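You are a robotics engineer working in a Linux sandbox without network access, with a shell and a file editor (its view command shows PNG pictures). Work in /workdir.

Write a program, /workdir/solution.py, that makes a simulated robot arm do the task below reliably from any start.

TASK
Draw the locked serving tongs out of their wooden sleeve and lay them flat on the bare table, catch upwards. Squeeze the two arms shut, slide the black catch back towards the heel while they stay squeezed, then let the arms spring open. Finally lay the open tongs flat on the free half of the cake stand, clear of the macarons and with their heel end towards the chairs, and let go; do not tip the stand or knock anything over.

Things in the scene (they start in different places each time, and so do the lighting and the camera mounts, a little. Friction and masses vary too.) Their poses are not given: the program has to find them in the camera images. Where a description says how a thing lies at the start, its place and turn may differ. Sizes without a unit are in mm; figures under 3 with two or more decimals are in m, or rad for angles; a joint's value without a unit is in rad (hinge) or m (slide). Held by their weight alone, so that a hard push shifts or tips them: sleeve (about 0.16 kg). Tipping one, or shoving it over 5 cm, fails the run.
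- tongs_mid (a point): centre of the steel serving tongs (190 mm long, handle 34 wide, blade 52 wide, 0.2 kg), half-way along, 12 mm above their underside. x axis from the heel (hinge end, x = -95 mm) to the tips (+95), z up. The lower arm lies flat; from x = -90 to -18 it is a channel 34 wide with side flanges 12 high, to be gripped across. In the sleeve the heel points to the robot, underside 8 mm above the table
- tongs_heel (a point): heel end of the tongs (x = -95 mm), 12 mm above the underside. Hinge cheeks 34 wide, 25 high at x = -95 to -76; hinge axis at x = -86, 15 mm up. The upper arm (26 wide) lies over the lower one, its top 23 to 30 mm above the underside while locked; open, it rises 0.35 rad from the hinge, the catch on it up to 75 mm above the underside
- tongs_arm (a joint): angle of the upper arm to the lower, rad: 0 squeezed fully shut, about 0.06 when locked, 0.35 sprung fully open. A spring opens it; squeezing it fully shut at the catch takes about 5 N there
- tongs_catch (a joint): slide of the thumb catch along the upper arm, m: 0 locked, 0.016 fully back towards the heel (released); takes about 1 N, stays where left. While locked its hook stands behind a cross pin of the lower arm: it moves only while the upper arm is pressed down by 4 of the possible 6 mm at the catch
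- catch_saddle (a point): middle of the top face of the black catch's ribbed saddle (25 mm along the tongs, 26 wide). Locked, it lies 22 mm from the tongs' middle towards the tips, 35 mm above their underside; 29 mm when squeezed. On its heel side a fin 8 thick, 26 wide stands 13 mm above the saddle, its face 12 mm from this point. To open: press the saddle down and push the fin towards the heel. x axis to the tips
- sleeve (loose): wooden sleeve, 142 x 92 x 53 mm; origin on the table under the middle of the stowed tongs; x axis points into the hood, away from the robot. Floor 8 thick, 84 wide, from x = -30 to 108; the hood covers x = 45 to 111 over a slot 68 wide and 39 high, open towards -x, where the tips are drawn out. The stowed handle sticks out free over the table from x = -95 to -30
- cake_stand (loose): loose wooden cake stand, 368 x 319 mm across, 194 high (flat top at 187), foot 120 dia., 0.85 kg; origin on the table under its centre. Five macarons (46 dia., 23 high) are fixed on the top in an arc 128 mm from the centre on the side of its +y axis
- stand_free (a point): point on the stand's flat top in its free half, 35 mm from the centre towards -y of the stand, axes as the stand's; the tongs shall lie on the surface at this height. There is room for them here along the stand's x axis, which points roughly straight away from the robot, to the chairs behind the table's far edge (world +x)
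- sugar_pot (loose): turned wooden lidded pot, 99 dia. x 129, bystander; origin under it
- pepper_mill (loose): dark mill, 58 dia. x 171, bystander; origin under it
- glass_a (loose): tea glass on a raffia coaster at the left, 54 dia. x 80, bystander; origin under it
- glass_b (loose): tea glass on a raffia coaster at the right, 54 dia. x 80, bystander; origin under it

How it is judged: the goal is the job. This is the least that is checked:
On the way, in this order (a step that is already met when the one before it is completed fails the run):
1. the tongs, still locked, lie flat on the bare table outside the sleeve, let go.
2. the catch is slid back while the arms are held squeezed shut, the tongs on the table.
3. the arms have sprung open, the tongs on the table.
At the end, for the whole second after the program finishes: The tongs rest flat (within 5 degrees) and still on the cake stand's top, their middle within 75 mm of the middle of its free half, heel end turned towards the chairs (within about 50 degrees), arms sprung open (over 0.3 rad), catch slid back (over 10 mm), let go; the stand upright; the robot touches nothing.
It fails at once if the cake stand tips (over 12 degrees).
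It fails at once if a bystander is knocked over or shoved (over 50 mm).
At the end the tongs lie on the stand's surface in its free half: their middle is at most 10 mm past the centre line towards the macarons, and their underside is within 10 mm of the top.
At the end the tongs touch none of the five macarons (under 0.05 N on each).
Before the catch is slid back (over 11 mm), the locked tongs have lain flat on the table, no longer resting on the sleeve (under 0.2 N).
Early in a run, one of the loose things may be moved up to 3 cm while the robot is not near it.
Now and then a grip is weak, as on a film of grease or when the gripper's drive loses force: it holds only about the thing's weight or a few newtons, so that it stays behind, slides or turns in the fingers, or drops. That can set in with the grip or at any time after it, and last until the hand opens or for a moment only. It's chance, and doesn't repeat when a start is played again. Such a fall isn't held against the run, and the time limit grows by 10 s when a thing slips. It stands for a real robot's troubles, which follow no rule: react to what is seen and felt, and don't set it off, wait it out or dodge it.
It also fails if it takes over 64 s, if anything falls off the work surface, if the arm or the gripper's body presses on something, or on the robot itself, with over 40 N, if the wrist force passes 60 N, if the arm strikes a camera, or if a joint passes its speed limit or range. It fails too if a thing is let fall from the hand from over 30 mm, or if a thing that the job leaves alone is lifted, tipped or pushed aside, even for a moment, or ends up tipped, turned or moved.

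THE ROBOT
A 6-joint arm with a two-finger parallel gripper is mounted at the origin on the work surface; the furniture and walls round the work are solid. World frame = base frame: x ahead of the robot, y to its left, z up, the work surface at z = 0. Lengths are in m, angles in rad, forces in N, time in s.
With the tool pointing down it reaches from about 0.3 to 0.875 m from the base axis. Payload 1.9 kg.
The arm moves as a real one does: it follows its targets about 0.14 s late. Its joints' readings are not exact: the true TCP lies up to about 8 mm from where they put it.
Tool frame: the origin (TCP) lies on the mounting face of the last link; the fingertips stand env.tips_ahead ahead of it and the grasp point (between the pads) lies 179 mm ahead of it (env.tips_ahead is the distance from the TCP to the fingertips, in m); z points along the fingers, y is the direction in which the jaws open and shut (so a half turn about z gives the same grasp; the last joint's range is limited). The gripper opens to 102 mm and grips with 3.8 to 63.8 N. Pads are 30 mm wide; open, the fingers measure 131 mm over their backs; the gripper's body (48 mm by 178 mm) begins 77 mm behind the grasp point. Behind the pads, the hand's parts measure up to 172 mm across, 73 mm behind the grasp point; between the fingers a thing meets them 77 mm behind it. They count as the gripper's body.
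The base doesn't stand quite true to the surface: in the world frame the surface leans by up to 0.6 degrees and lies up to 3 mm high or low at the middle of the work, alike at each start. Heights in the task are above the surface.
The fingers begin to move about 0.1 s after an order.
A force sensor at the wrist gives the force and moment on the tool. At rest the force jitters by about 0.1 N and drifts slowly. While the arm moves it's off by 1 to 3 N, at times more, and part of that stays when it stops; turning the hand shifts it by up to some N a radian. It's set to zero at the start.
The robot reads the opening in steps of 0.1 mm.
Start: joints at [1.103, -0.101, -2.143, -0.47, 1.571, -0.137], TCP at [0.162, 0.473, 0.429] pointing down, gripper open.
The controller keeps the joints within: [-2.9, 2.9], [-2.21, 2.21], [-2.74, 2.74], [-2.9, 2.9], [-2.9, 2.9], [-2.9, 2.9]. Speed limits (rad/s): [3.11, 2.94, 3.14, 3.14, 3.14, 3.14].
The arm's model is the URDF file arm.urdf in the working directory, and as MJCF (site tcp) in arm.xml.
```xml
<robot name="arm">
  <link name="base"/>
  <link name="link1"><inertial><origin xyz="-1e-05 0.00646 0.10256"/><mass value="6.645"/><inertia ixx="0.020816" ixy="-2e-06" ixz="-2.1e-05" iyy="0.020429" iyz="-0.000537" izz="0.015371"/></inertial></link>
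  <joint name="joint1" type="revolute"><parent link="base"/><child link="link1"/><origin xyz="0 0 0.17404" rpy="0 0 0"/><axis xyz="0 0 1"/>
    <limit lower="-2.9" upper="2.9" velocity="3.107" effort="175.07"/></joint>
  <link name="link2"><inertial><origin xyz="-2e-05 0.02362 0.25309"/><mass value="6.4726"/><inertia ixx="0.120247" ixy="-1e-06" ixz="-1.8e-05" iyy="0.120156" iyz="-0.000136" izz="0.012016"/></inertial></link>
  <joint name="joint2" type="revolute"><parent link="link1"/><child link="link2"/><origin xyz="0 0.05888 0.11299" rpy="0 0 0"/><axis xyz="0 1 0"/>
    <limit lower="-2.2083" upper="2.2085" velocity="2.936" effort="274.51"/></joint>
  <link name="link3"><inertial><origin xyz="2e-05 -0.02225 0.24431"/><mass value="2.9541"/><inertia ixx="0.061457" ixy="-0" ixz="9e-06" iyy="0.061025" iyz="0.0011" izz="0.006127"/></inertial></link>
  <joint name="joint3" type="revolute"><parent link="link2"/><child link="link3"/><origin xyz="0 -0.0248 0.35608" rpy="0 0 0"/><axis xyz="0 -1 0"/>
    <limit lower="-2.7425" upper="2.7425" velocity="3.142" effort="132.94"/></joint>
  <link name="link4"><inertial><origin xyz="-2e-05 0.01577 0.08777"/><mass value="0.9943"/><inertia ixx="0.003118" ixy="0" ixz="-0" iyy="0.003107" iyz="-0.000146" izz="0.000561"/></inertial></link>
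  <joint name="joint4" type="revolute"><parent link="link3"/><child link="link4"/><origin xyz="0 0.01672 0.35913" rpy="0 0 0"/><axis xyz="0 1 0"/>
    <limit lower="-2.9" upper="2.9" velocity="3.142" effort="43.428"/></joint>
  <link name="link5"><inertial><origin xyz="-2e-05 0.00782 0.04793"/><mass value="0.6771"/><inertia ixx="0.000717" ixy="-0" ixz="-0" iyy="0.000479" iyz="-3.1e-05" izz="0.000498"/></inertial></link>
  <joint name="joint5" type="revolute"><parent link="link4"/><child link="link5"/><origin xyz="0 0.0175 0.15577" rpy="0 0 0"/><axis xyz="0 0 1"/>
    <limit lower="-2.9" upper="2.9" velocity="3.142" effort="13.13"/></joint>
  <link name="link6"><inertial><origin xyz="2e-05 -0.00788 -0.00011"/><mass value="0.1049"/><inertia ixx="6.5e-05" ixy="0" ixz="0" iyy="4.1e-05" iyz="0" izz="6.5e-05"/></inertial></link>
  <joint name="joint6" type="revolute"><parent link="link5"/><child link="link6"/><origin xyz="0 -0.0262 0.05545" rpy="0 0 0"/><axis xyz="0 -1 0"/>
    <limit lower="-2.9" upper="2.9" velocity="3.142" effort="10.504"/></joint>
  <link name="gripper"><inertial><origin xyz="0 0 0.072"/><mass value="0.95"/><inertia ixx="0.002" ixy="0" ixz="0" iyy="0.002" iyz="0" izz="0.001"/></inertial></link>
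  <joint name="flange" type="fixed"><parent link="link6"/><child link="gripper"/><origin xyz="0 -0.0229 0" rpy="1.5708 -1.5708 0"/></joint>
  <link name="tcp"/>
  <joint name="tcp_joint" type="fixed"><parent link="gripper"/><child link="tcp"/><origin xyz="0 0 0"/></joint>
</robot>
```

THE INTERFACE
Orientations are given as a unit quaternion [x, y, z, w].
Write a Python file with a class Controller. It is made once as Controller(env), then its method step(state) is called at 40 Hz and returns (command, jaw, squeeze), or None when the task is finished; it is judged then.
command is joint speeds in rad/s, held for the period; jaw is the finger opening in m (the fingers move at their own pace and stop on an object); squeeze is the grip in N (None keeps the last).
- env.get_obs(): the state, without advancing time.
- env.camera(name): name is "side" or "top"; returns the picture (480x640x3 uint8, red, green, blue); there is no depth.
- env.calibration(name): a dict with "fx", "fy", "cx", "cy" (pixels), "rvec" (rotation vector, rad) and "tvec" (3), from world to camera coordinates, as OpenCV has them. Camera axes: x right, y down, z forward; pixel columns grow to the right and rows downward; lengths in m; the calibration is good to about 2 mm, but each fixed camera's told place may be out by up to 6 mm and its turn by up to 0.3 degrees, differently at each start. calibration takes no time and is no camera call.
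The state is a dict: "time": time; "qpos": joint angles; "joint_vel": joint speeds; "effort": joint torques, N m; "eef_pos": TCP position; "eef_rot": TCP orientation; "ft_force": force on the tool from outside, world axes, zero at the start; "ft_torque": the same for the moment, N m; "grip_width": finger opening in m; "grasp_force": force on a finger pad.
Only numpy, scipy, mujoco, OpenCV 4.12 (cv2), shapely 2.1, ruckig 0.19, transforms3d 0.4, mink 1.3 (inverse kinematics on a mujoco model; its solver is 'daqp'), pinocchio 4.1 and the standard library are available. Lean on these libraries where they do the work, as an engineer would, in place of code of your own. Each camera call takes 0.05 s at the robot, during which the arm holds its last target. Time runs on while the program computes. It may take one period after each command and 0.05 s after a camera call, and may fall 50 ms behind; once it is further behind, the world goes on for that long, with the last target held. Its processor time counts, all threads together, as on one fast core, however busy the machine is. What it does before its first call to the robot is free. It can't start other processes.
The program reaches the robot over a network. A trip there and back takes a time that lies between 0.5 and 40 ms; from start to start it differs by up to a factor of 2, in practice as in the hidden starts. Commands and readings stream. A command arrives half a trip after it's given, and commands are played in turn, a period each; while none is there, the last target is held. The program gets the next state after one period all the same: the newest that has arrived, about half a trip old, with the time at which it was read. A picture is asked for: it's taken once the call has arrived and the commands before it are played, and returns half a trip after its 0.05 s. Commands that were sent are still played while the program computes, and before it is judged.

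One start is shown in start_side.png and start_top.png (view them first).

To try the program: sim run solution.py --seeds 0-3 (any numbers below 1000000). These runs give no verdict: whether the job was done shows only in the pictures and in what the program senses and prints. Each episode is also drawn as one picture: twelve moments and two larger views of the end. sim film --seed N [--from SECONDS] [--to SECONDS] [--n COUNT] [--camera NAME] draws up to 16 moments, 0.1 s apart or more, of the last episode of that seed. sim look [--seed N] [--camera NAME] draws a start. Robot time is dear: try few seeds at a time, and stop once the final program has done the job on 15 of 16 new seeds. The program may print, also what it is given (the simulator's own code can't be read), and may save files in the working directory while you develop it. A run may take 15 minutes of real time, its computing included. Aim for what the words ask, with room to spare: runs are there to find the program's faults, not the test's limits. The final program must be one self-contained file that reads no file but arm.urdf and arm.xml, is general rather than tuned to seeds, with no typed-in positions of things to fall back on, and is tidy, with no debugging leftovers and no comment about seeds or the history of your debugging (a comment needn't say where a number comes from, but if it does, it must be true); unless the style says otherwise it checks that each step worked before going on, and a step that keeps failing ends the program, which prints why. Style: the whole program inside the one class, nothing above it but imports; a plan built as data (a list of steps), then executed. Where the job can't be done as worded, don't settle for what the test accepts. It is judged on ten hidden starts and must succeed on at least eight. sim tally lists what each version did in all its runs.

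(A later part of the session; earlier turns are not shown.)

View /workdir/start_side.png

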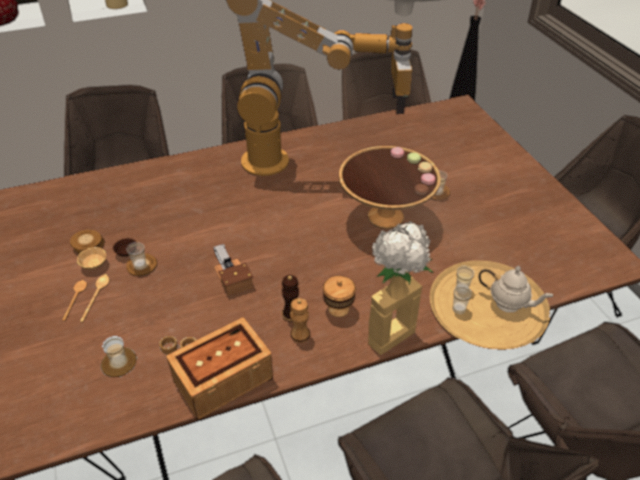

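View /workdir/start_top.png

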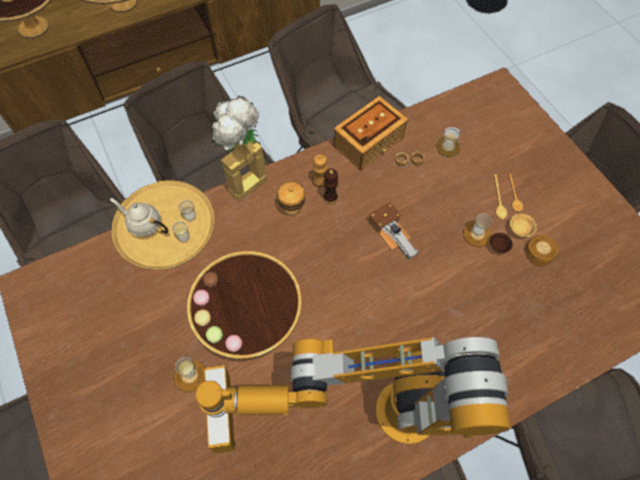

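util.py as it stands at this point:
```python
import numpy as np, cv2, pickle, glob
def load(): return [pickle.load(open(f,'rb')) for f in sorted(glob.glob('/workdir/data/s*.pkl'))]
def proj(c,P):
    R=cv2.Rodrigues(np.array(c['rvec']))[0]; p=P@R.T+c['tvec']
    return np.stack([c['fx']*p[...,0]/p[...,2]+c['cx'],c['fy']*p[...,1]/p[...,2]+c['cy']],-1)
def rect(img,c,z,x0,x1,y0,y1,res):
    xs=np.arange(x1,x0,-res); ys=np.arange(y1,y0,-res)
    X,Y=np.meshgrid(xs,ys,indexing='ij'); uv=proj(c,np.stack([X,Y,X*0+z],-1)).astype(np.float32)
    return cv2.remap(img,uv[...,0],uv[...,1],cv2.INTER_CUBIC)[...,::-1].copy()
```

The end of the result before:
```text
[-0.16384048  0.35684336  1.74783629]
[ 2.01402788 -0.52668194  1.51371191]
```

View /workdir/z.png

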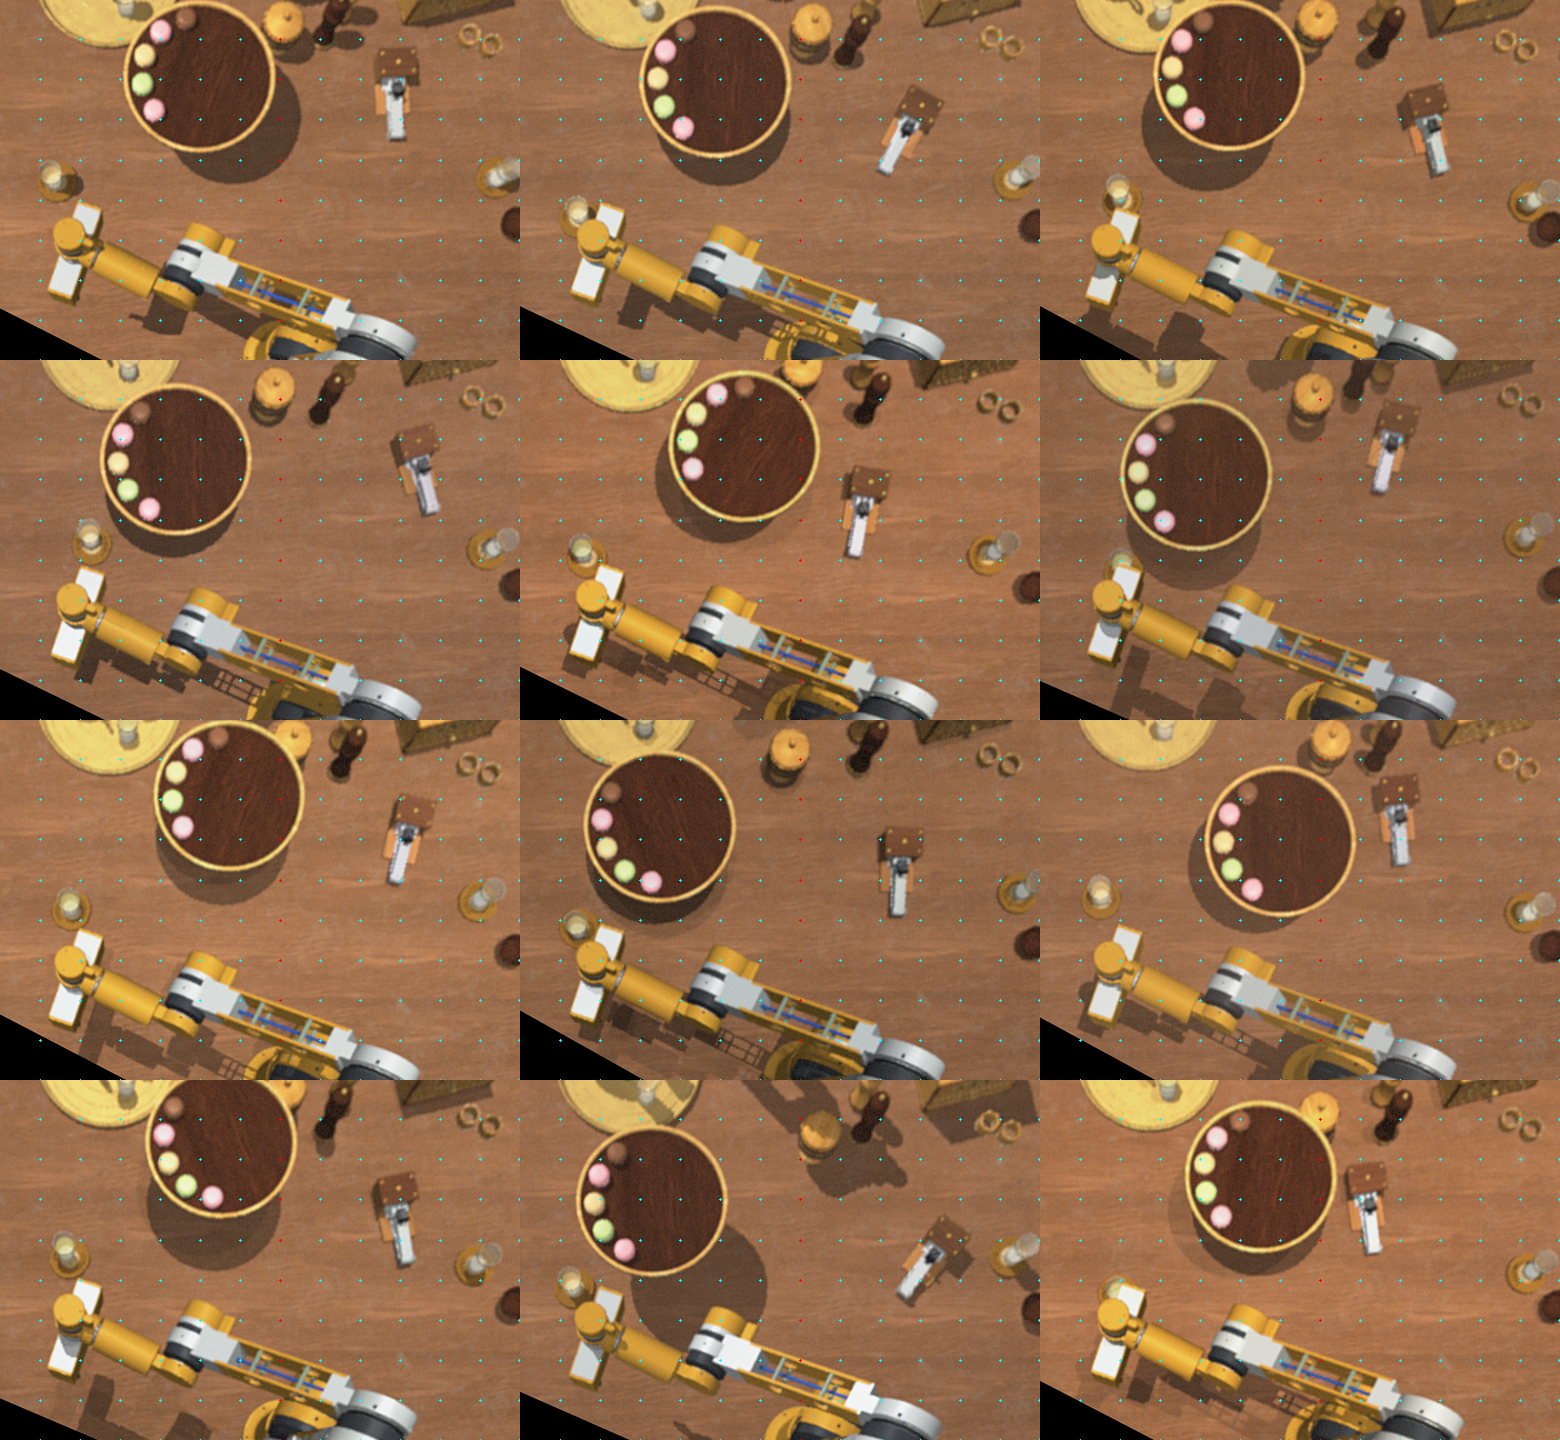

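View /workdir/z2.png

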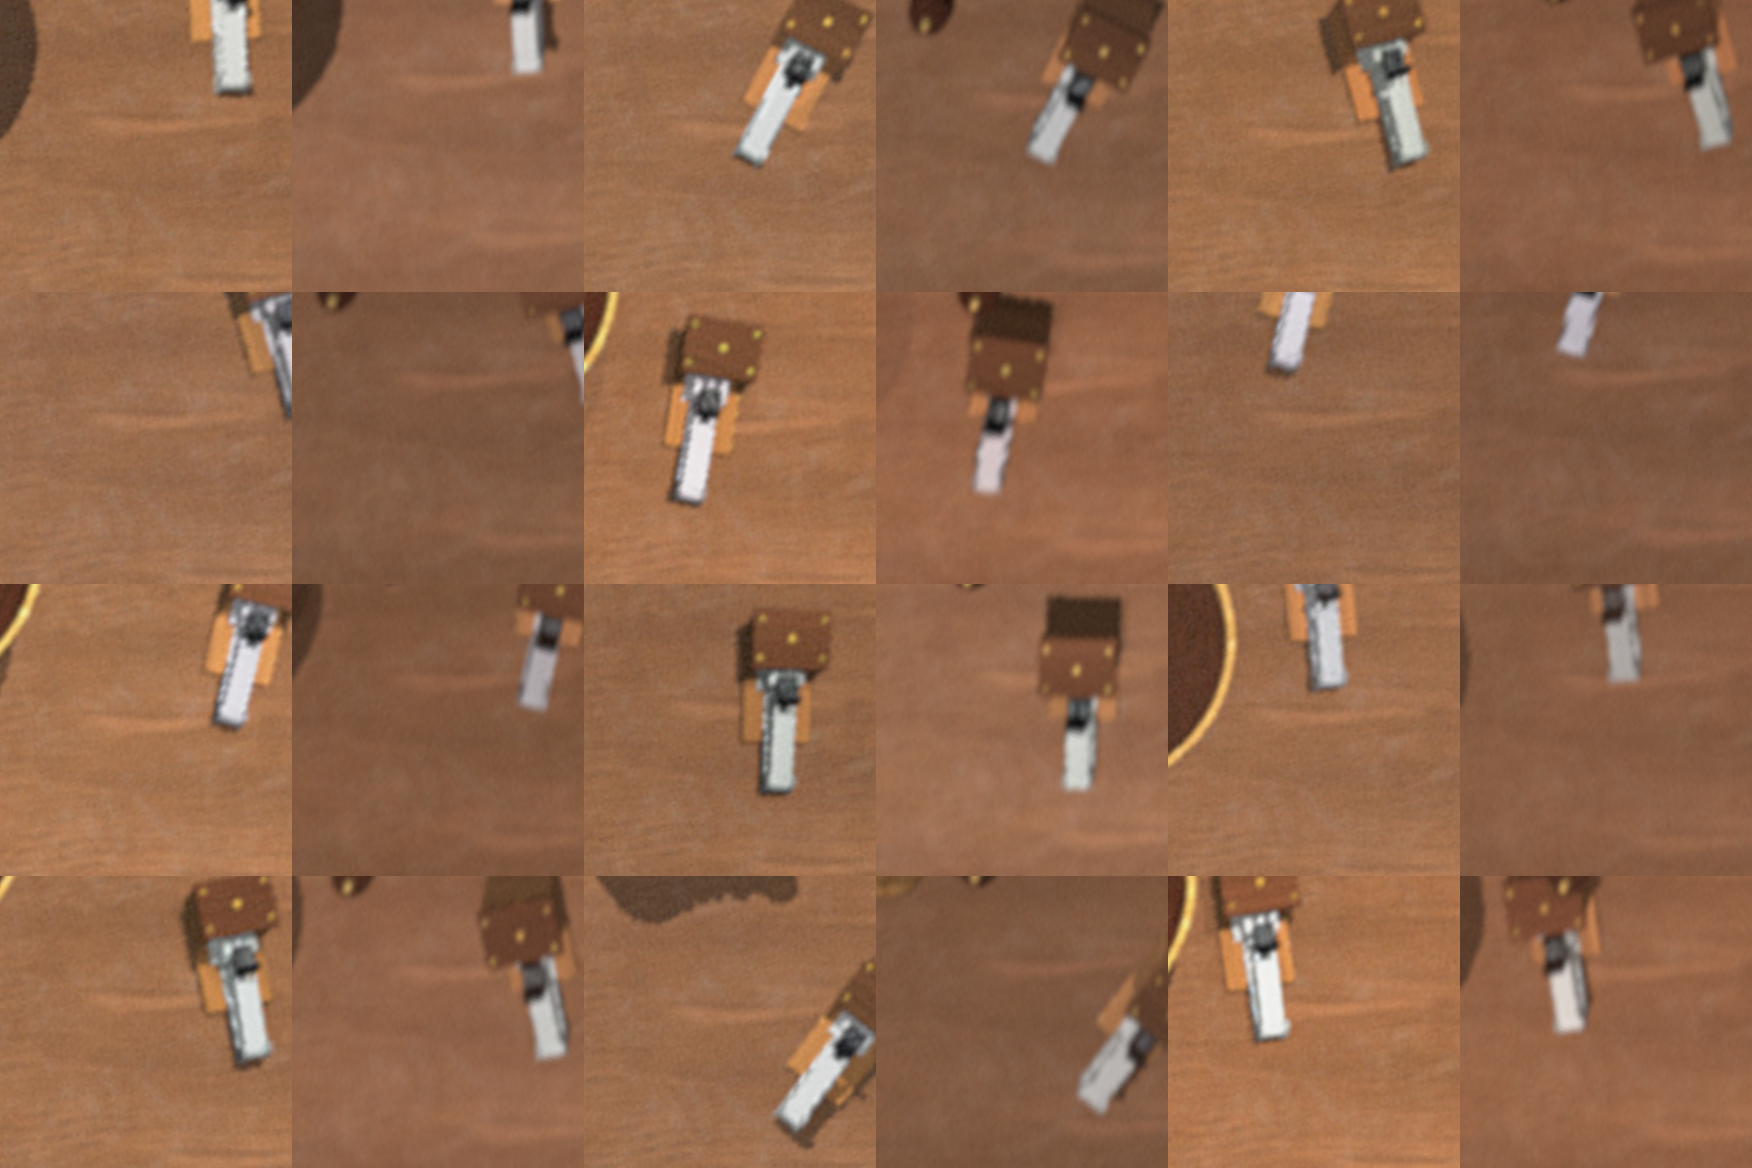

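```bash
cd /workdir; cat > exp1.py <<'E'
import numpy as np, pickle, time, mujoco, mink, ruckig
from scipy.spatial.transform import Rotation as Rot
DT=.025
class Controller:
    def __init__(s, env):
        s.env=env; s.m=mujoco.MjModel.from_xml_path('arm.xml'); s.cfg=mink.Configuration(s.m)
        s.task=mink.FrameTask('tcp','site',1.,1.); s.g=s.run(); s.log=[]; s.pics=[]; s.jaw=.102; s.q=None
    def ik(s,p):
        R=Rot.from_euler('ZX',[p[3],np.pi]).as_matrix()
        s.task.set_target(mink.SE3.from_rotation_and_translation(mink.SO3.from_matrix(R),p[:3]-R[:,2]*s.env.tips_ahead))
        s.cfg.update(s.q)
        for _ in range(2): s.cfg.integrate_inplace(mink.solve_ik(s.cfg,[s.task],1.,'daqp',1e-9,limits=[]),1.)
        return s.cfg.q.copy()
    def tip(s):
        R=Rot.from_quat(s.st['eef_rot']).as_matrix(); return np.r_[s.st['eef_pos']+R[:,2]*s.env.tips_ahead,np.arctan2(R[1,0],R[0,0])]
    def move(s,p,v=.5,stop=None):
        o=ruckig.Ruckig(4,DT);i=ruckig.InputParameter(4);u=ruckig.OutputParameter(4)
        i.current_position=s.p;i.target_position=p;i.max_velocity=[v]*3+[1.5];i.max_acceleration=[1.2]*3+[4];i.max_jerk=[8]*3+[30];i.synchronization=ruckig.Synchronization.Phase
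        while True:
            r=o.update(i,u);u.pass_to_input(i);s.p=np.array(u.new_position);yield
            if r!=ruckig.Result.Working or (stop and stop()):return
    def wait(s,t):
        for _ in range(int(t/DT)): yield
    def snap(s):
        yield from s.wait(.5)
        d={n:(s.env.camera(n),s.env.calibration(n)) for n in('top','side')};d['st']=s.st;d['tip']=s.tip();s.pics.append(d)
    def run(s):
        yield from s.move([.3,.3,.27,.8])
        yield from s.move([.38,-.1,.27,0])
        yield from s.snap()
        yield from s.move([.38,-.2,.04,0])
        yield from s.snap()
        yield from s.move([.38,-.2,.04,-1.57])
        yield from s.snap()
        s.jaw=0; yield from s.wait(1)
        yield from s.snap()
        yield from s.move([.38,-.2,.04,0])
        yield from s.snap()
        s.jaw=.08
        yield from s.move([.38,-.2,.016,0])
        yield from s.wait(.6)
        f=s.st['ft_force'][2]
        yield from s.move([.38,-.2,-.015,0],.01,lambda:s.st['ft_force'][2]-f>4)
        yield from s.wait(.6)
        yield from s.move([.38,-.2,.04,0])
        yield from s.snap()
    def step(s,st):
        s.st=st
        if s.q is None: s.q=st['qpos'].copy(); s.p=s.tip()
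        t=time.process_time()
        try: next(s.g)
        except StopIteration:
            pickle.dump((s.log,s.pics),open('/workdir/data/exp1.pkl','wb')); return None
        q=s.ik(s.p); v=(q-s.q)/DT; s.q=q
        s.log.append(dict(st,p=s.p.copy(),tip=s.tip(),qc=q,cpu=time.process_time()-t,jaw=s.jaw))
        return v,s.jaw,20
E
sim run exp1.py --seeds 0; python -c "
from util import *
np.set_printoptions(precision=4,suppress=True,linewidth=200)
L,P=pickle.load(open('data/exp1.pkl','rb'))
for i,l in enumerate(L):
  if i%8==0 or l['p'][2]<0.006: print('%.2f'%l['time'],l['p'],l['tip'],l['ft_force'].round(1),l['ft_torque'].round(3),l['grip_width'],round(l['grasp_force'],1),round(l['cpu']*1e3,1))
T=[]
for n in('top','side'):
  r=[]
  for d in P[1:5]:
    u,v=proj(d[n][1],d['tip'][:3]+[0,0,.07]).astype(int)
    im=cv2.resize(d[n][0][v-55:v+55,u-55:u+55,::-1],None,fx=4,fy=4,interpolation=cv2.INTER_CUBIC)
    a=(proj(d[n][1],d['tip'][:3])-[u-55,v-55]+.5)*4; cv2.circle(im,tuple(a.astype(int)),3,(0,255,0),-1);r.append(im)
  T.append(cv2.hconcat(r))
cv2.imwrite('z.png',cv2.vconcat(T))
"; ls pics
```

View /workdir/z.png

```text
seed 0: ran (16.99 s)
  peaks (forces smoothed over 0.04 s; joint_speed as a share of its limit): {'wrist_N': 53.92, 'joint_speed': 0.65}
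seed 0 drawn, picture: /workdir/pics/film_13_0.png
1 run
0.00 [0.1622 0.4724 0.2379 1.24  ] [0.1622 0.4725 0.2379 1.24  ] [0. 0. 0.] [-0.    -0.001  0.   ] 0.101964 0.0 0.0
0.20 [0.1739 0.4578 0.2406 1.2027] [0.1627 0.4718 0.2383 1.2385] [-1.   1.2  0.1] [0.046 0.055 0.005] 0.101964 0.0 0.0
0.40 [0.2202 0.3998 0.2514 1.0546] [0.1812 0.448  0.2417 1.1791] [-3.   1.4  0.9] [ 0.097  0.082 -0.003] 0.101964 0.0 0.0
0.60 [0.2753 0.3309 0.2642 0.8789] [0.2328 0.3855 0.2555 1.0175] [-2.1  0.1 -0.1] [ 0.    -0.001  0.002] 0.101964 0.0 0.6
0.80 [0.299  0.3013 0.2698 0.8032] [0.2839 0.323  0.2691 0.8547] [ 0.1 -0.8 -0.9] [-0.107 -0.08  -0.01 ] 0.101964 0.0 0.0
1.00 [0.3003 0.2987 0.27   0.7973] [0.3008 0.3006 0.2717 0.7985] [ 1.  -0.4 -0.5] [-0.054 -0.045 -0.01 ] 0.101964 0.0 0.0
1.20 [0.3063 0.2685 0.27   0.737 ] [0.3001 0.296  0.2694 0.7933] [ 0.7  2.1 -0.5] [0.107 0.018 0.   ] 0.101964 0.0 0.0
1.40 [0.3217 0.1913 0.27   0.5825] [0.308  0.256  0.2691 0.7153] [ 0.   3.6 -1. ] [0.106 0.014 0.003] 0.101964 0.0 0.0
1.60 [0.3417 0.0917 0.27   0.3833] [0.3262 0.1724 0.271  0.5485] [0.4 2.1 1.3] [ 0.026  0.003 -0.002] 0.101964 0.0 0.9
1.80 [ 0.3614 -0.007   0.27    0.186 ] [0.3476 0.0724 0.2727 0.3454] [-1.5  1.4 -0.7] [-0.007  0.004  0.002] 0.101964 0.0 0.0
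2.00 [ 0.3754 -0.0768  0.27    0.0463] [ 0.365  -0.0231  0.271   0.1512] [ 1.2 -1.7  0.8] [-0.088 -0.022 -0.01 ] 0.101964 0.0 0.0
2.20 [ 0.3799 -0.0996  0.27    0.0008] [ 0.3756 -0.0836  0.2687  0.03  ] [-0.8 -2.5  0.3] [-0.105 -0.03  -0.016] 0.101964 0.0 0.0
2.40 [ 0.38 -0.1   0.27 -0.  ] [ 0.3793 -0.0988  0.2693  0.0017] [ 0.5 -0.7 -0.5] [-0.039 -0.018 -0.005] 0.101964 0.0 0.0
2.60 [ 0.38 -0.1   0.27 -0.  ] [ 0.3802 -0.0992  0.2707  0.002 ] [ 0.4 -0.6 -0.1] [-0.012 -0.013 -0.004] 0.101964 0.0 0.0
2.80 [ 0.38 -0.1   0.27 -0.  ] [ 0.3805 -0.0993  0.271   0.0021] [ 0.6 -0.4 -0.2] [-0.006 -0.008 -0.004] 0.101964 0.0 9.4
3.10 [ 0.38   -0.1064  0.2554 -0.    ] [ 0.3811 -0.1006  0.2707  0.0012] [1.  0.5 0.8] [ 0.01  -0.014 -0.006] 0.101964 0.0 0.0
3.30 [ 0.38   -0.1323  0.1956 -0.    ] [ 0.3827 -0.1116  0.2488  0.0029] [ 0.8 -0.8  1. ] [ 0.051  0.011 -0.001] 0.101964 0.0 0.8
3.50 [ 0.38   -0.1697  0.1097 -0.    ] [ 0.3846 -0.1422  0.1829  0.0025] [ 2.   0.5 -1.2] [ 0.022 -0.006 -0.007] 0.101964 0.0 0.0
3.70 [ 0.38   -0.1945  0.0526 -0.    ] [ 0.3816 -0.177   0.0964 -0.0013] [ 0.4 -2.3 -0. ] [-0.054 -0.014 -0.006] 0.101964 0.0 0.7
3.90 [ 0.38 -0.2   0.04 -0.  ] [ 0.3765 -0.1945  0.0432 -0.003 ] [ 0.7 -1.5 -2.7] [-0.046 -0.006 -0.006] 0.101964 0.0 0.0
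4.10 [ 0.38 -0.2   0.04 -0.  ] [ 0.3792 -0.1998  0.0391 -0.0012] [ 0.8 -0.8  0.1] [-0.009 -0.026 -0.006] 0.101964 0.0 0.0
4.30 [ 0.38 -0.2   0.04 -0.  ] [ 0.3811 -0.2012  0.0421 -0.0006] [ 0.6 -0.4  0.1] [-0.007 -0.017 -0.004] 0.101964 0.0 0.0
4.61 [ 0.38   -0.2     0.04   -0.0021] [ 0.3806 -0.2005  0.0408 -0.    ] [ 0.5 -0.3  0. ] [-0.01  -0.009 -0.008] 0.101964 0.0 0.0
4.81 [ 0.38   -0.2     0.04   -0.0898] [ 0.3805 -0.2004  0.0405 -0.0149] [ 0.3 -1.  -0.2] [-0.007 -0.007  0.   ] 0.101964 0.0 0.0
5.01 [ 0.38   -0.2     0.04   -0.3314] [ 0.3805 -0.2004  0.0405 -0.1393] [ 1.4 -1.2  0.1] [-0.009 -0.006 -0.   ] 0.101964 0.0 0.0
5.21 [ 0.38   -0.2     0.04   -0.6313] [ 0.3805 -0.2004  0.0405 -0.3964] [ 0.9 -2.2 -0.8] [-0.021 -0.012 -0.005] 0.101964 0.0 0.0
5.41 [ 0.38   -0.2     0.04   -0.9313] [ 0.3805 -0.2004  0.0405 -0.6932] [-0.5  0.3 -1.6] [-0.03  -0.006 -0.01 ] 0.101964 0.0 0.0
5.61 [ 0.38   -0.2     0.04   -1.2311] [ 0.3805 -0.2004  0.0405 -0.993 ] [ 0.4 -0.4  0.4] [-0.031 -0.001 -0.008] 0.101964 0.0 0.0
5.81 [ 0.38  -0.2    0.04  -1.476] [ 0.3805 -0.2004  0.0405 -1.2871] [ 0.9 -1.7  0.7] [-0.024  0.005 -0.023] 0.101964 0.0 0.8
6.01 [ 0.38   -0.2     0.04   -1.5674] [ 0.3805 -0.2004  0.0405 -1.4959] [ 0.2 -0.5  0.8] [-0.037  0.016 -0.015] 0.101964 0.0 0.0
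6.21 [ 0.38 -0.2   0.04 -1.57] [ 0.3805 -0.2004  0.0405 -1.5633] [-0.3 -1.3  0.1] [-0.032  0.01  -0.007] 0.101964 0.0 0.0
6.41 [ 0.38 -0.2   0.04 -1.57] [ 0.3806 -0.2004  0.0405 -1.5696] [ 0.1 -1.1 -0.1] [-0.029  0.016 -0.01 ] 0.101964 0.0 0.0
6.61 [ 0.38 -0.2   0.04 -1.57] [ 0.3806 -0.2004  0.0404 -1.57  ] [ 0.1 -1.  -0.2] [-0.036  0.013 -0.007] 0.101964 0.0 0.0
6.91 [ 0.38 -0.2   0.04 -1.57] [ 0.3806 -0.2004  0.0404 -1.57  ] [-0.1 -1.  -0.1] [-0.025  0.015 -0.011] 0.089784 0.0 0.0
7.11 [ 0.38 -0.2   0.04 -1.57] [ 0.3806 -0.2004  0.0404 -1.57  ] [-0.1 -1.  -0.1] [-0.028  0.005 -0.012] 0.03248 0.0 0.0
7.31 [ 0.38 -0.2   0.04 -1.57] [ 0.3806 -0.2004  0.0404 -1.57  ] [ 0.1 -1.1 -0.1] [-0.033  0.012 -0.009] 0.000812 0.0 0.0
7.51 [ 0.38 -0.2   0.04 -1.57] [ 0.3806 -0.2004  0.0404 -1.57  ] [-0.  -1.  -0.1] [-0.035  0.001 -0.011] 0.000464 0.0 0.0
7.71 [ 0.38 -0.2   0.04 -1.57] [ 0.3806 -0.2004  0.0404 -1.57  ] [-0.1 -1.1  0. ] [-0.024  0.016 -0.016] 0.000464 0.0 0.0
7.91 [ 0.38 -0.2   0.04 -1.57] [ 0.3806 -0.2004  0.0404 -1.57  ] [-0.  -1.1 -0.1] [-0.034  0.    -0.01 ] 0.000464 0.0 0.0
8.11 [ 0.38 -0.2   0.04 -1.57] [ 0.3806 -0.2004  0.0404 -1.57  ] [ 0.1 -1.1 -0.1] [-0.031  0.008 -0.001] 0.000464 0.0 0.0
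8.41 [ 0.38  -0.2    0.04  -1.565] [ 0.3806 -0.2004  0.0404 -1.57  ] [-0.  -1.2 -0. ] [-0.035  0.013 -0.006] 0.000464 0.0 0.0
8.61 [ 0.38   -0.2     0.04   -1.4581] [ 0.3806 -0.2004  0.0404 -1.5473] [-0.  -1.8 -0.7] [-0.031  0.01  -0.015] 0.000464 0.0 0.0
8.81 [ 0.38   -0.2     0.04   -1.2012] [ 0.3806 -0.2004  0.0404 -1.4045] [ 0.6 -0.9 -0.8] [-0.03   0.005 -0.02 ] 0.000464 0.0 0.7
9.01 [ 0.38   -0.2     0.04   -0.9012] [ 0.3806 -0.2004  0.0404 -1.1371] [ 0.7 -1.1  1.3] [-0.035  0.007 -0.009] 0.000464 0.0 0.5
9.21 [ 0.38   -0.2     0.04   -0.6012] [ 0.3806 -0.2004  0.0404 -0.8394] [-0.8 -2.5 -1.3] [-0.027 -0.004 -0.007] 0.000464 0.0 0.0
9.41 [ 0.38  -0.2    0.04  -0.302] [ 0.3806 -0.2004  0.0404 -0.5395] [-0.1 -1.   2. ] [-0.019 -0.006 -0.009] 0.000464 0.0 0.0
9.61 [ 0.38   -0.2     0.04   -0.0739] [ 0.3806 -0.2004  0.0404 -0.2497] [ 2.4 -1.2  2. ] [-0.019 -0.01  -0.003] 0.000464 0.0 0.0
9.81 [ 0.38   -0.2     0.04   -0.0008] [ 0.3806 -0.2004  0.0404 -0.0583] [ 0.3 -0.7 -0.1] [-0.003 -0.015 -0.001] 0.000464 0.0 0.0
10.01 [ 0.38 -0.2   0.04 -0.  ] [ 0.3806 -0.2004  0.0404 -0.0048] [ 0.3 -0.3 -0.2] [-0.005 -0.006 -0.   ] 0.000464 0.0 0.0
10.21 [ 0.38 -0.2   0.04 -0.  ] [ 0.3806 -0.2004  0.0404 -0.0003] [ 0.4 -0.4  0. ] [-0.01  -0.016 -0.008] 0.000464 0.0 0.0
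10.41 [ 0.38 -0.2   0.04 -0.  ] [ 0.3806 -0.2004  0.0404 -0.    ] [ 0.4 -0.5  0.1] [-0.011 -0.009 -0.01 ] 0.000464 0.0 14.3
10.72 [ 0.38   -0.2     0.0284 -0.    ] [ 0.3808 -0.2006  0.0399  0.    ] [ 0.6 -0.7  1.2] [-0.006 -0.001  0.   ] 0.019024 0.0 0.0
10.92 [ 0.38  -0.2    0.016 -0.   ] [ 0.3805 -0.2003  0.025  -0.    ] [ 1.7 -1.4 -0.2] [-0.023 -0.02  -0.008] 0.073776 0.0 0.0
11.12 [ 0.38  -0.2    0.016 -0.   ] [ 0.379  -0.1993  0.0146 -0.    ] [-0.1 -1.  -0.4] [-0.004  0.003 -0.006] 0.079924 0.0 0.0
11.32 [ 0.38  -0.2    0.016 -0.   ] [ 0.3809 -0.2006  0.0171 -0.    ] [ 0.2 -0.7 -0. ] [-0.002 -0.003 -0.008] 0.08004 0.0 0.0
11.52 [ 0.38  -0.2    0.016 -0.   ] [ 0.3809 -0.2006  0.0171 -0.    ] [ 0.3 -0.4 -0. ] [-0.005 -0.     0.001] 0.08004 0.0 0.0
11.72 [ 0.38   -0.2     0.0146 -0.    ] [ 0.3807 -0.2005  0.0167 -0.    ] [ 0.3 -0.6  0.1] [-0.008 -0.007 -0.006] 0.08004 0.0 0.0
11.92 [ 0.38   -0.2     0.0126 -0.    ] [ 0.3805 -0.2004  0.0146 -0.    ] [ 1.  -0.6  0.3] [-0.014 -0.014 -0.013] 0.08004 0.0 0.0
12.12 [ 0.38   -0.2     0.0106 -0.    ] [ 0.3805 -0.2003  0.0124 -0.    ] [ 0.7 -0.6  0.1] [-0.012 -0.012 -0.008] 0.08004 0.0 0.0
12.32 [ 0.38   -0.2     0.0086 -0.    ] [ 0.3805 -0.2004  0.0105 -0.    ] [ 0.6 -0.3 -0.1] [ 0.003 -0.012 -0.013] 0.08004 0.0 0.0
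12.52 [ 0.38   -0.2     0.0066 -0.    ] [ 0.3805 -0.2004  0.0085 -0.    ] [ 0.5  0.  -0. ] [ 0.005 -0.017 -0.008] 0.08004 0.0 0.0
12.59 [ 0.38   -0.2     0.0059 -0.    ] [ 0.3805 -0.2004  0.0078 -0.    ] [ 0.4 -0.1  0. ] [-0.008 -0.016  0.   ] 0.08004 0.0 0.6
12.62 [ 0.38   -0.2     0.0056 -0.    ] [ 0.3805 -0.2004  0.0075 -0.    ] [ 0.5 -0.2  0.4] [-0.005 -0.006 -0.007] 0.08004 0.0 0.0
12.64 [ 0.38   -0.2     0.0054 -0.    ] [ 0.3805 -0.2004  0.0073 -0.    ] [ 0.3 -0.2  0.3] [-0.    -0.01  -0.007] 0.08004 0.0 0.0
12.67 [ 0.38   -0.2     0.0051 -0.    ] [ 0.3805 -0.2004  0.007  -0.    ] [ 0.1 -0.6  0. ] [-0.009 -0.017 -0.009] 0.08004 0.0 0.0
12.69 [ 0.38   -0.2     0.0049 -0.    ] [ 0.3805 -0.2004  0.0068 -0.    ] [ 0.4 -0.6  0.1] [ 0.    -0.009 -0.005] 0.08004 0.0 0.0
12.72 [ 0.38   -0.2     0.0046 -0.    ] [ 0.3805 -0.2004  0.0065 -0.    ] [ 0.3 -0.6 -0.1] [-0.005 -0.012 -0.006] 0.08004 0.0 1.0
12.74 [ 0.38   -0.2     0.0044 -0.    ] [ 0.3805 -0.2004  0.0063 -0.    ] [ 0.4 -0.6  0.4] [-0.005 -0.011 -0.007] 0.08004 0.0 1.0
12.77 [ 0.38   -0.2     0.0041 -0.    ] [ 0.3805 -0.2004  0.006  -0.    ] [ 0.3 -0.5  0.2] [-0.004 -0.015 -0.011] 0.08004 0.0 1.0
12.79 [ 0.38   -0.2     0.0039 -0.    ] [ 0.3805 -0.2004  0.0058 -0.    ] [ 0.3 -0.1  0.1] [-0.004 -0.012 -0.007] 0.08004 0.0 1.0
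12.82 [ 0.38   -0.2     0.0036 -0.    ] [ 0.3805 -0.2004  0.0055 -0.    ] [ 0.4 -0.5 -0.1] [-0.006 -0.009 -0.009] 0.08004 0.0 0.7
12.84 [ 0.38   -0.2     0.0034 -0.    ] [ 0.3805 -0.2004  0.0053 -0.    ] [ 0.3 -0.3  0.2] [-0.005 -0.016 -0.007] 0.08004 0.0 0.0
12.87 [ 0.38   -0.2     0.0031 -0.    ] [ 0.3805 -0.2004  0.005  -0.    ] [ 0.4 -0.4  0.1] [ 0.002 -0.018  0.003] 0.08004 0.0 0.0
12.89 [ 0.38   -0.2     0.0029 -0.    ] [ 0.3805 -0.2004  0.0048  0.0001] [ 0.3 -0.5  0. ] [-0.005 -0.017  0.003] 0.08004 0.0 0.0
12.92 [ 0.38   -0.2     0.0026 -0.    ] [ 0.3805 -0.2004  0.0045  0.0001] [ 0.5 -0.6 -0.1] [-0.001 -0.011 -0.005] 0.08004 0.0 1.0
12.94 [ 0.38   -0.2     0.0024 -0.    ] [ 0.3805 -0.2004  0.0043  0.0001] [ 0.6 -0.5  0.1] [-0.   -0.01 -0.01] 0.08004 0.0 0.0
12.97 [ 0.38   -0.2     0.0021 -0.    ] [ 0.3805 -0.2004  0.004   0.0001] [ 0.8 -0.6  0.5] [-0.008 -0.019  0.001] 0.08004 0.0 0.0
12.99 [ 0.38   -0.2     0.0019 -0.    ] [ 0.3805 -0.2004  0.0038  0.0001] [ 0.6 -0.8  0.3] [-0.005 -0.01  -0.011] 0.08004 0.0 0.0
13.02 [ 0.38   -0.2     0.0016 -0.    ] [ 0.3805 -0.2004  0.0035  0.0001] [ 0.9 -0.8  0. ] [-0.012 -0.014 -0.005] 0.08004 0.0 0.0
13.04 [ 0.38   -0.2     0.0014 -0.    ] [ 0.3805 -0.2004  0.0033  0.0001] [ 0.7 -0.6  0.4] [-0.    -0.02  -0.006] 0.08004 0.0 0.0
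13.07 [ 0.38   -0.2     0.0011 -0.    ] [ 0.3805 -0.2004  0.003   0.0001] [ 0.9 -0.2  0.1] [-0.007 -0.009 -0.011] 0.08004 0.0 0.0
13.09 [ 0.38   -0.2     0.0009 -0.    ] [ 0.3805 -0.2004  0.0028  0.0001] [ 0.8 -0.3  0.1] [-0.002 -0.011 -0.005] 0.08004 0.0 0.0
13.12 [ 0.38   -0.2     0.0006 -0.    ] [ 0.3805 -0.2004  0.0025  0.0001] [ 0.4 -0.2  0.3] [-0.005 -0.01  -0.006] 0.08004 0.0 0.0
13.14 [ 0.38   -0.2     0.0004 -0.    ] [ 0.3805 -0.2004  0.0023  0.0001] [ 0.7 -0.7  0.3] [-0.003 -0.019 -0.006] 0.08004 0.0 0.0
13.17 [ 0.38   -0.2     0.0001 -0.    ] [ 0.3805 -0.2004  0.002   0.0001] [ 0.5 -0.4  0.4] [-0.007 -0.01  -0.013] 0.08004 0.0 0.0
13.19 [ 0.38   -0.2    -0.0001 -0.    ] [ 0.3805 -0.2004  0.0018  0.0001] [ 0.6 -0.2  0.2] [-0.004 -0.012 -0.005] 0.08004 0.0 0.8
13.22 [ 0.38   -0.2    -0.0004 -0.    ] [ 0.3805 -0.2004  0.0015  0.0001] [ 0.4 -0.5  0.4] [-0.004 -0.012 -0.007] 0.08004 0.0 0.0
13.24 [ 0.38   -0.2    -0.0006 -0.    ] [ 0.3805 -0.2004  0.0013  0.0001] [ 0.6 -0.4 -0. ] [-0.005 -0.011 -0.006] 0.08004 0.0 0.0
13.27 [ 0.38   -0.2    -0.0009 -0.    ] [ 0.3805 -0.2004  0.001   0.0001] [ 0.2 -0.1  0. ] [-0.012 -0.    -0.01 ] 0.08004 0.0 0.0
13.29 [ 0.38   -0.2    -0.0011 -0.    ] [ 0.3805 -0.2004  0.0008  0.0001] [ 0.6 -0.5 -0.2] [-0.006 -0.009 -0.007] 0.08004 0.0 0.0
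13.32 [ 0.38   -0.2    -0.0014 -0.    ] [ 0.3805 -0.2004  0.0005  0.0001] [ 0.7 -0.8  0. ] [-0.002 -0.007 -0.002] 0.08004 0.0 0.0
13.34 [ 0.38   -0.2    -0.0016 -0.    ] [ 0.3805 -0.2004  0.0003  0.0001] [ 0.7 -0.5  0.2] [-0.008 -0.011 -0.002] 0.08004 0.0 0.0
13.37 [ 0.38   -0.2    -0.0019 -0.    ] [ 0.3805 -0.2004  0.      0.0001] [ 0.5 -0.3 -0.1] [-0.002 -0.012 -0.009] 0.08004 0.0 0.0
13.39 [ 0.38   -0.2    -0.0021 -0.    ] [ 0.3805 -0.2004 -0.0002  0.0001] [ 0.8 -0.5  0.1] [-0.015 -0.006 -0.007] 0.08004 0.0 0.0
13.42 [ 0.38   -0.2    -0.0024 -0.    ] [ 0.3805 -0.2004 -0.0005  0.0001] [ 0.6 -0.2  0.2] [-0.005 -0.009 -0.009] 0.08004 0.0 0.0
13.44 [ 0.38   -0.2    -0.0026 -0.    ] [ 0.3805 -0.2004 -0.0007  0.0001] [ 0.2 -0.1  0.4] [-0.003 -0.008 -0.006] 0.08004 0.0 0.0
13.47 [ 0.38   -0.2    -0.0029 -0.    ] [ 0.3805 -0.2004 -0.001   0.0001] [ 0.2 -0.2  0.3] [-0.006 -0.007 -0.001] 0.08004 0.0 0.0
13.49 [ 0.38   -0.2    -0.0031 -0.    ] [ 0.3805 -0.2004 -0.0012  0.0001] [-0.  -0.3  0. ] [-0.003 -0.    -0.006] 0.08004 0.0 0.0
13.52 [ 0.38   -0.2    -0.0034 -0.    ] [ 0.3805 -0.2004 -0.0015  0.0001] [0.2 0.1 0.2] [-0.005 -0.004 -0.009] 0.08004 0.0 0.0
13.54 [ 0.38   -0.2    -0.0036 -0.    ] [ 0.3805 -0.2004 -0.0017  0.0001] [ 0.2 -0.1  0.1] [-0.    -0.003 -0.004] 0.08004 0.0 0.0
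13.57 [ 0.38   -0.2    -0.0039 -0.    ] [ 0.3805 -0.2004 -0.002   0.0001] [ 0.2 -0.2 -0. ] [-0.001 -0.003 -0.007] 0.08004 0.0 0.0
13.59 [ 0.38   -0.2    -0.0041 -0.    ] [ 0.3805 -0.2004 -0.0022  0.0001] [ 0.5 -0.4 -0.2] [-0.003 -0.008 -0.002] 0.08004 0.0 0.0
13.62 [ 0.38   -0.2    -0.0044 -0.    ] [ 0.3805 -0.2004 -0.0025  0.0001] [ 0.3 -0.2 -0.2] [-0.005 -0.003 -0.008] 0.08004 0.0 0.0
13.64 [ 0.38   -0.2    -0.0046 -0.    ] [ 0.3805 -0.2004 -0.0027  0.0001] [ 0.2 -0.5 -0.1] [-0.011 -0.01  -0.008] 0.08004 0.0 0.0
13.67 [ 0.38   -0.2    -0.0049 -0.    ] [ 0.3805 -0.2004 -0.003   0.0001] [ 0.6 -0.5  0.1] [ 0.002 -0.003 -0.005] 0.08004 0.0 0.0
13.69 [ 0.38   -0.2    -0.0051 -0.    ] [ 0.3805 -0.2004 -0.0032  0.0001] [ 0.5 -0.2  0.1] [-0.001 -0.015 -0.004] 0.08004 0.0 0.0
13.72 [ 0.38   -0.2    -0.0054 -0.    ] [ 0.3805 -0.2004 -0.0035  0.0001] [ 0.2 -0.2 -0. ] [-0.01  -0.01  -0.009] 0.08004 0.0 0.8
13.74 [ 0.38   -0.2    -0.0056 -0.    ] [ 0.3805 -0.2004 -0.0037  0.0001] [ 0.3 -0.4  0.2] [-0.008 -0.016  0.001] 0.08004 0.0 1.3
13.77 [ 0.38   -0.2    -0.0059 -0.    ] [ 0.3805 -0.2004 -0.004   0.0001] [ 0.3 -0.5  0.6] [-0.009 -0.013 -0.005] 0.08004 0.0 0.0
13.79 [ 0.38   -0.2    -0.0061 -0.    ] [ 0.3805 -0.2004 -0.0042  0.0001] [ 0.2 -1.   0.3] [-0.004 -0.008 -0.002] 0.08004 0.0 0.0
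13.82 [ 0.38   -0.2    -0.0064 -0.    ] [ 0.3805 -0.2004 -0.0045  0.0001] [ 0.3 -0.7  0. ] [-0.003 -0.007  0.003] 0.08004 0.0 0.0
13.84 [ 0.38   -0.2    -0.0066 -0.    ] [ 0.3805 -0.2004 -0.0047  0.0001] [ 0.3 -0.7  0.2] [ 0.001 -0.013  0.002] 0.08004 0.0 0.0
13.87 [ 0.38   -0.2    -0.0069 -0.    ] [ 0.3805 -0.2004 -0.005   0.0001] [ 0.2 -0.5  0.2] [-0.01  -0.007 -0.006] 0.08004 0.0 0.0
13.89 [ 0.38   -0.2    -0.0071 -0.    ] [ 0.3805 -0.2004 -0.0053  0.0001] [ 0.5 -0.5 -0.1] [-0.004 -0.01  -0.008] 0.08004 0.0 0.0
13.92 [ 0.38   -0.2    -0.0074 -0.    ] [ 0.3805 -0.2004 -0.0055  0.0001] [ 0.1 -0.6  0.1] [-0.008 -0.009  0.001] 0.08004 0.0 0.0
13.94 [ 0.38   -0.2    -0.0074 -0.    ] [ 0.3805 -0.2004 -0.0057  0.0002] [-1.9  0.4  6.3] [0.49  0.488 0.083] 0.08004 3.3 0.5
13.97 [ 0.38   -0.2    -0.0074 -0.    ] [ 0.3806 -0.2004 -0.0058  0.0007] [-11.7   5.4  23.8] [2.31  2.683 0.498] 0.08004 11.7 0.0
13.99 [ 0.38   -0.2    -0.0074 -0.    ] [ 0.3807 -0.2005 -0.0058  0.0019] [-19.1   9.8  35.8] [3.791 4.34  0.819] 0.08004 17.5 0.0
14.02 [ 0.38   -0.2    -0.0074 -0.    ] [ 0.3808 -0.2005 -0.0058  0.0027] [-23.5  11.2  44. ] [4.471 5.331 1.014] 0.08004 21.8 0.0
14.04 [ 0.38   -0.2    -0.0074 -0.    ] [ 0.3808 -0.2005 -0.0058  0.0029] [-25.1  11.6  46.7] [4.629 5.682 1.089] 0.080156 23.3 0.0
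14.07 [ 0.38   -0.2    -0.0074 -0.    ] [ 0.3808 -0.2005 -0.0058  0.0029] [-25.2  11.3  47.2] [4.565 5.726 1.095] 0.080156 23.4 1.6
14.09 [ 0.38   -0.2    -0.0074 -0.    ] [ 0.3808 -0.2005 -0.0058  0.0029] [-25.4  11.1  47. ] [4.55  5.741 1.094] 0.080156 23.4 0.0
14.12 [ 0.38   -0.2    -0.0074 -0.    ] [ 0.3808 -0.2005 -0.0058  0.0029] [-25.3  11.   46.9] [4.558 5.77  1.111] 0.080156 23.3 0.0
14.14 [ 0.38   -0.2    -0.0074 -0.    ] [ 0.3808 -0.2005 -0.0058  0.0029] [-25.3  11.1  46.3] [4.545 5.76  1.102] 0.080156 23.1 0.6
14.17 [ 0.38   -0.2    -0.0074 -0.    ] [ 0.3808 -0.2005 -0.0058  0.0029] [-25.3  11.2  46.1] [4.522 5.737 1.093] 0.080156 22.9 0.0
14.19 [ 0.38   -0.2    -0.0074 -0.    ] [ 0.3808 -0.2005 -0.0058  0.0029] [-25.2  11.   45.9] [4.51  5.735 1.098] 0.080156 22.8 0.0
14.22 [ 0.38   -0.2    -0.0074 -0.    ] [ 0.3808 -0.2005 -0.0058  0.0029] [-25.3  11.   45.8] [4.504 5.726 1.089] 0.080156 22.8 0.0
14.24 [ 0.38   -0.2    -0.0074 -0.    ] [ 0.3808 -0.2005 -0.0058  0.0029] [-25.1  11.1  45.7] [4.493 5.72  1.097] 0.080156 22.7 0.0
14.27 [ 0.38   -0.2    -0.0074 -0.    ] [ 0.3808 -0.2005 -0.0058  0.0029] [-25.3  10.9  45.6] [4.491 5.713 1.097] 0.080156 22.7 0.0
14.29 [ 0.38   -0.2    -0.0074 -0.    ] [ 0.3808 -0.2005 -0.0058  0.0029] [-25.1  11.2  45.4] [4.488 5.713 1.095] 0.080156 22.6 0.0
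14.32 [ 0.38   -0.2    -0.0074 -0.    ] [ 0.3808 -0.2005 -0.0058  0.0029] [-25.2  11.1  45.5] [4.478 5.712 1.092] 0.080156 22.6 0.0
14.34 [ 0.38   -0.2    -0.0074 -0.    ] [ 0.3808 -0.2005 -0.0058  0.0029] [-25.2  11.   45.4] [4.485 5.711 1.087] 0.080156 22.6 0.0
14.37 [ 0.38   -0.2    -0.0074 -0.    ] [ 0.3808 -0.2005 -0.0058  0.0029] [-25.2  11.1  45.4] [4.48  5.704 1.086] 0.080156 22.6 0.0
14.39 [ 0.38   -0.2    -0.0074 -0.    ] [ 0.3808 -0.2005 -0.0058  0.0029] [-25.2  11.1  45.3] [4.477 5.701 1.089] 0.080156 22.6 0.0
14.42 [ 0.38   -0.2    -0.0074 -0.    ] [ 0.3808 -0.2005 -0.0058  0.0029] [-25.1  11.2  45.5] [4.479 5.699 1.092] 0.080156 22.6 0.0
14.44 [ 0.38   -0.2    -0.0074 -0.    ] [ 0.3808 -0.2005 -0.0058  0.0029] [-25.1  11.1  45.4] [4.478 5.706 1.091] 0.080156 22.6 0.7
14.47 [ 0.38   -0.2    -0.0074 -0.    ] [ 0.3808 -0.2005 -0.0058  0.0029] [-25.1  11.   45.4] [4.481 5.713 1.094] 0.080156 22.6 0.0
14.49 [ 0.38   -0.2    -0.0074 -0.    ] [ 0.3808 -0.2005 -0.0058  0.0029] [-25.1  11.1  45.3] [4.482 5.701 1.093] 0.080156 22.6 0.0
14.52 [ 0.38   -0.2    -0.0074 -0.    ] [ 0.3808 -0.2005 -0.0058  0.0029] [-25.2  11.1  45.3] [4.479 5.703 1.092] 0.080156 22.6 0.6
14.54 [ 0.38   -0.2    -0.0072 -0.    ] [ 0.3808 -0.2005 -0.0058  0.0029] [-25.1  11.   45.3] [4.483 5.712 1.087] 0.080156 22.6 0.0
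14.57 [ 0.38   -0.2    -0.0068 -0.    ] [ 0.3808 -0.2005 -0.0058  0.0029] [-25.1  11.   45.5] [4.482 5.7   1.085] 0.080156 22.6 0.0
14.59 [ 0.38   -0.2    -0.0061 -0.    ] [ 0.3808 -0.2005 -0.0058  0.0029] [-25.1  11.2  45.2] [4.48  5.7   1.093] 0.080156 22.6 0.0
14.62 [ 0.38   -0.2    -0.0048 -0.    ] [ 0.3808 -0.2005 -0.0058  0.0029] [-25.1  11.   45.4] [4.483 5.706 1.087] 0.080156 22.6 0.0
14.64 [ 0.38   -0.2    -0.0029 -0.    ] [ 0.3808 -0.2005 -0.0058  0.0029] [-24.8  10.7  45. ] [4.441 5.629 1.075] 0.080156 22.5 0.0
14.67 [ 0.38   -0.2    -0.0003 -0.    ] [ 0.3808 -0.2005 -0.0058  0.0029] [-21.7   9.6  38.4] [3.866 4.944 0.941] 0.080156 19.0 0.0
14.69 [ 0.38   -0.2     0.0028 -0.    ] [ 0.3807 -0.2005 -0.0057  0.0026] [-13.1   5.6  25.4] [2.412 3.049 0.556] 0.080156 12.7 0.0
14.72 [ 0.38   -0.2     0.0064 -0.    ] [ 0.3806 -0.2004 -0.0056  0.0013] [-1.7 -1.   6.7] [0.266 0.517 0.098] 0.08004 3.4 0.0
14.92 [ 0.38   -0.2     0.0355 -0.    ] [ 0.3797 -0.1997  0.011   0.0002] [-0.2 -1.5 -1.7] [-0.004 -0.    -0.004] 0.08004 0.0 0.0
15.12 [ 0.38 -0.2   0.04  0.  ] [ 0.3834 -0.2025  0.0407  0.0003] [ 0.6 -0.2  1.7] [-0.014 -0.014 -0.009] 0.08004 0.0 0.0
15.32 [ 0.38 -0.2   0.04  0.  ] [ 0.3806 -0.2004  0.0398  0.0002] [ 0.1 -0.6 -0.5] [ 0.    -0.005 -0.008] 0.08004 0.0 0.0
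15.52 [ 0.38 -0.2   0.04  0.  ] [ 0.38   -0.1999  0.039   0.0002] [ 0.3 -0.6 -0. ] [-0.009 -0.006 -0.007] 0.08004 0.0 0.0
film_13_0.png
look_1.png
look_2.png
look_3.png
```

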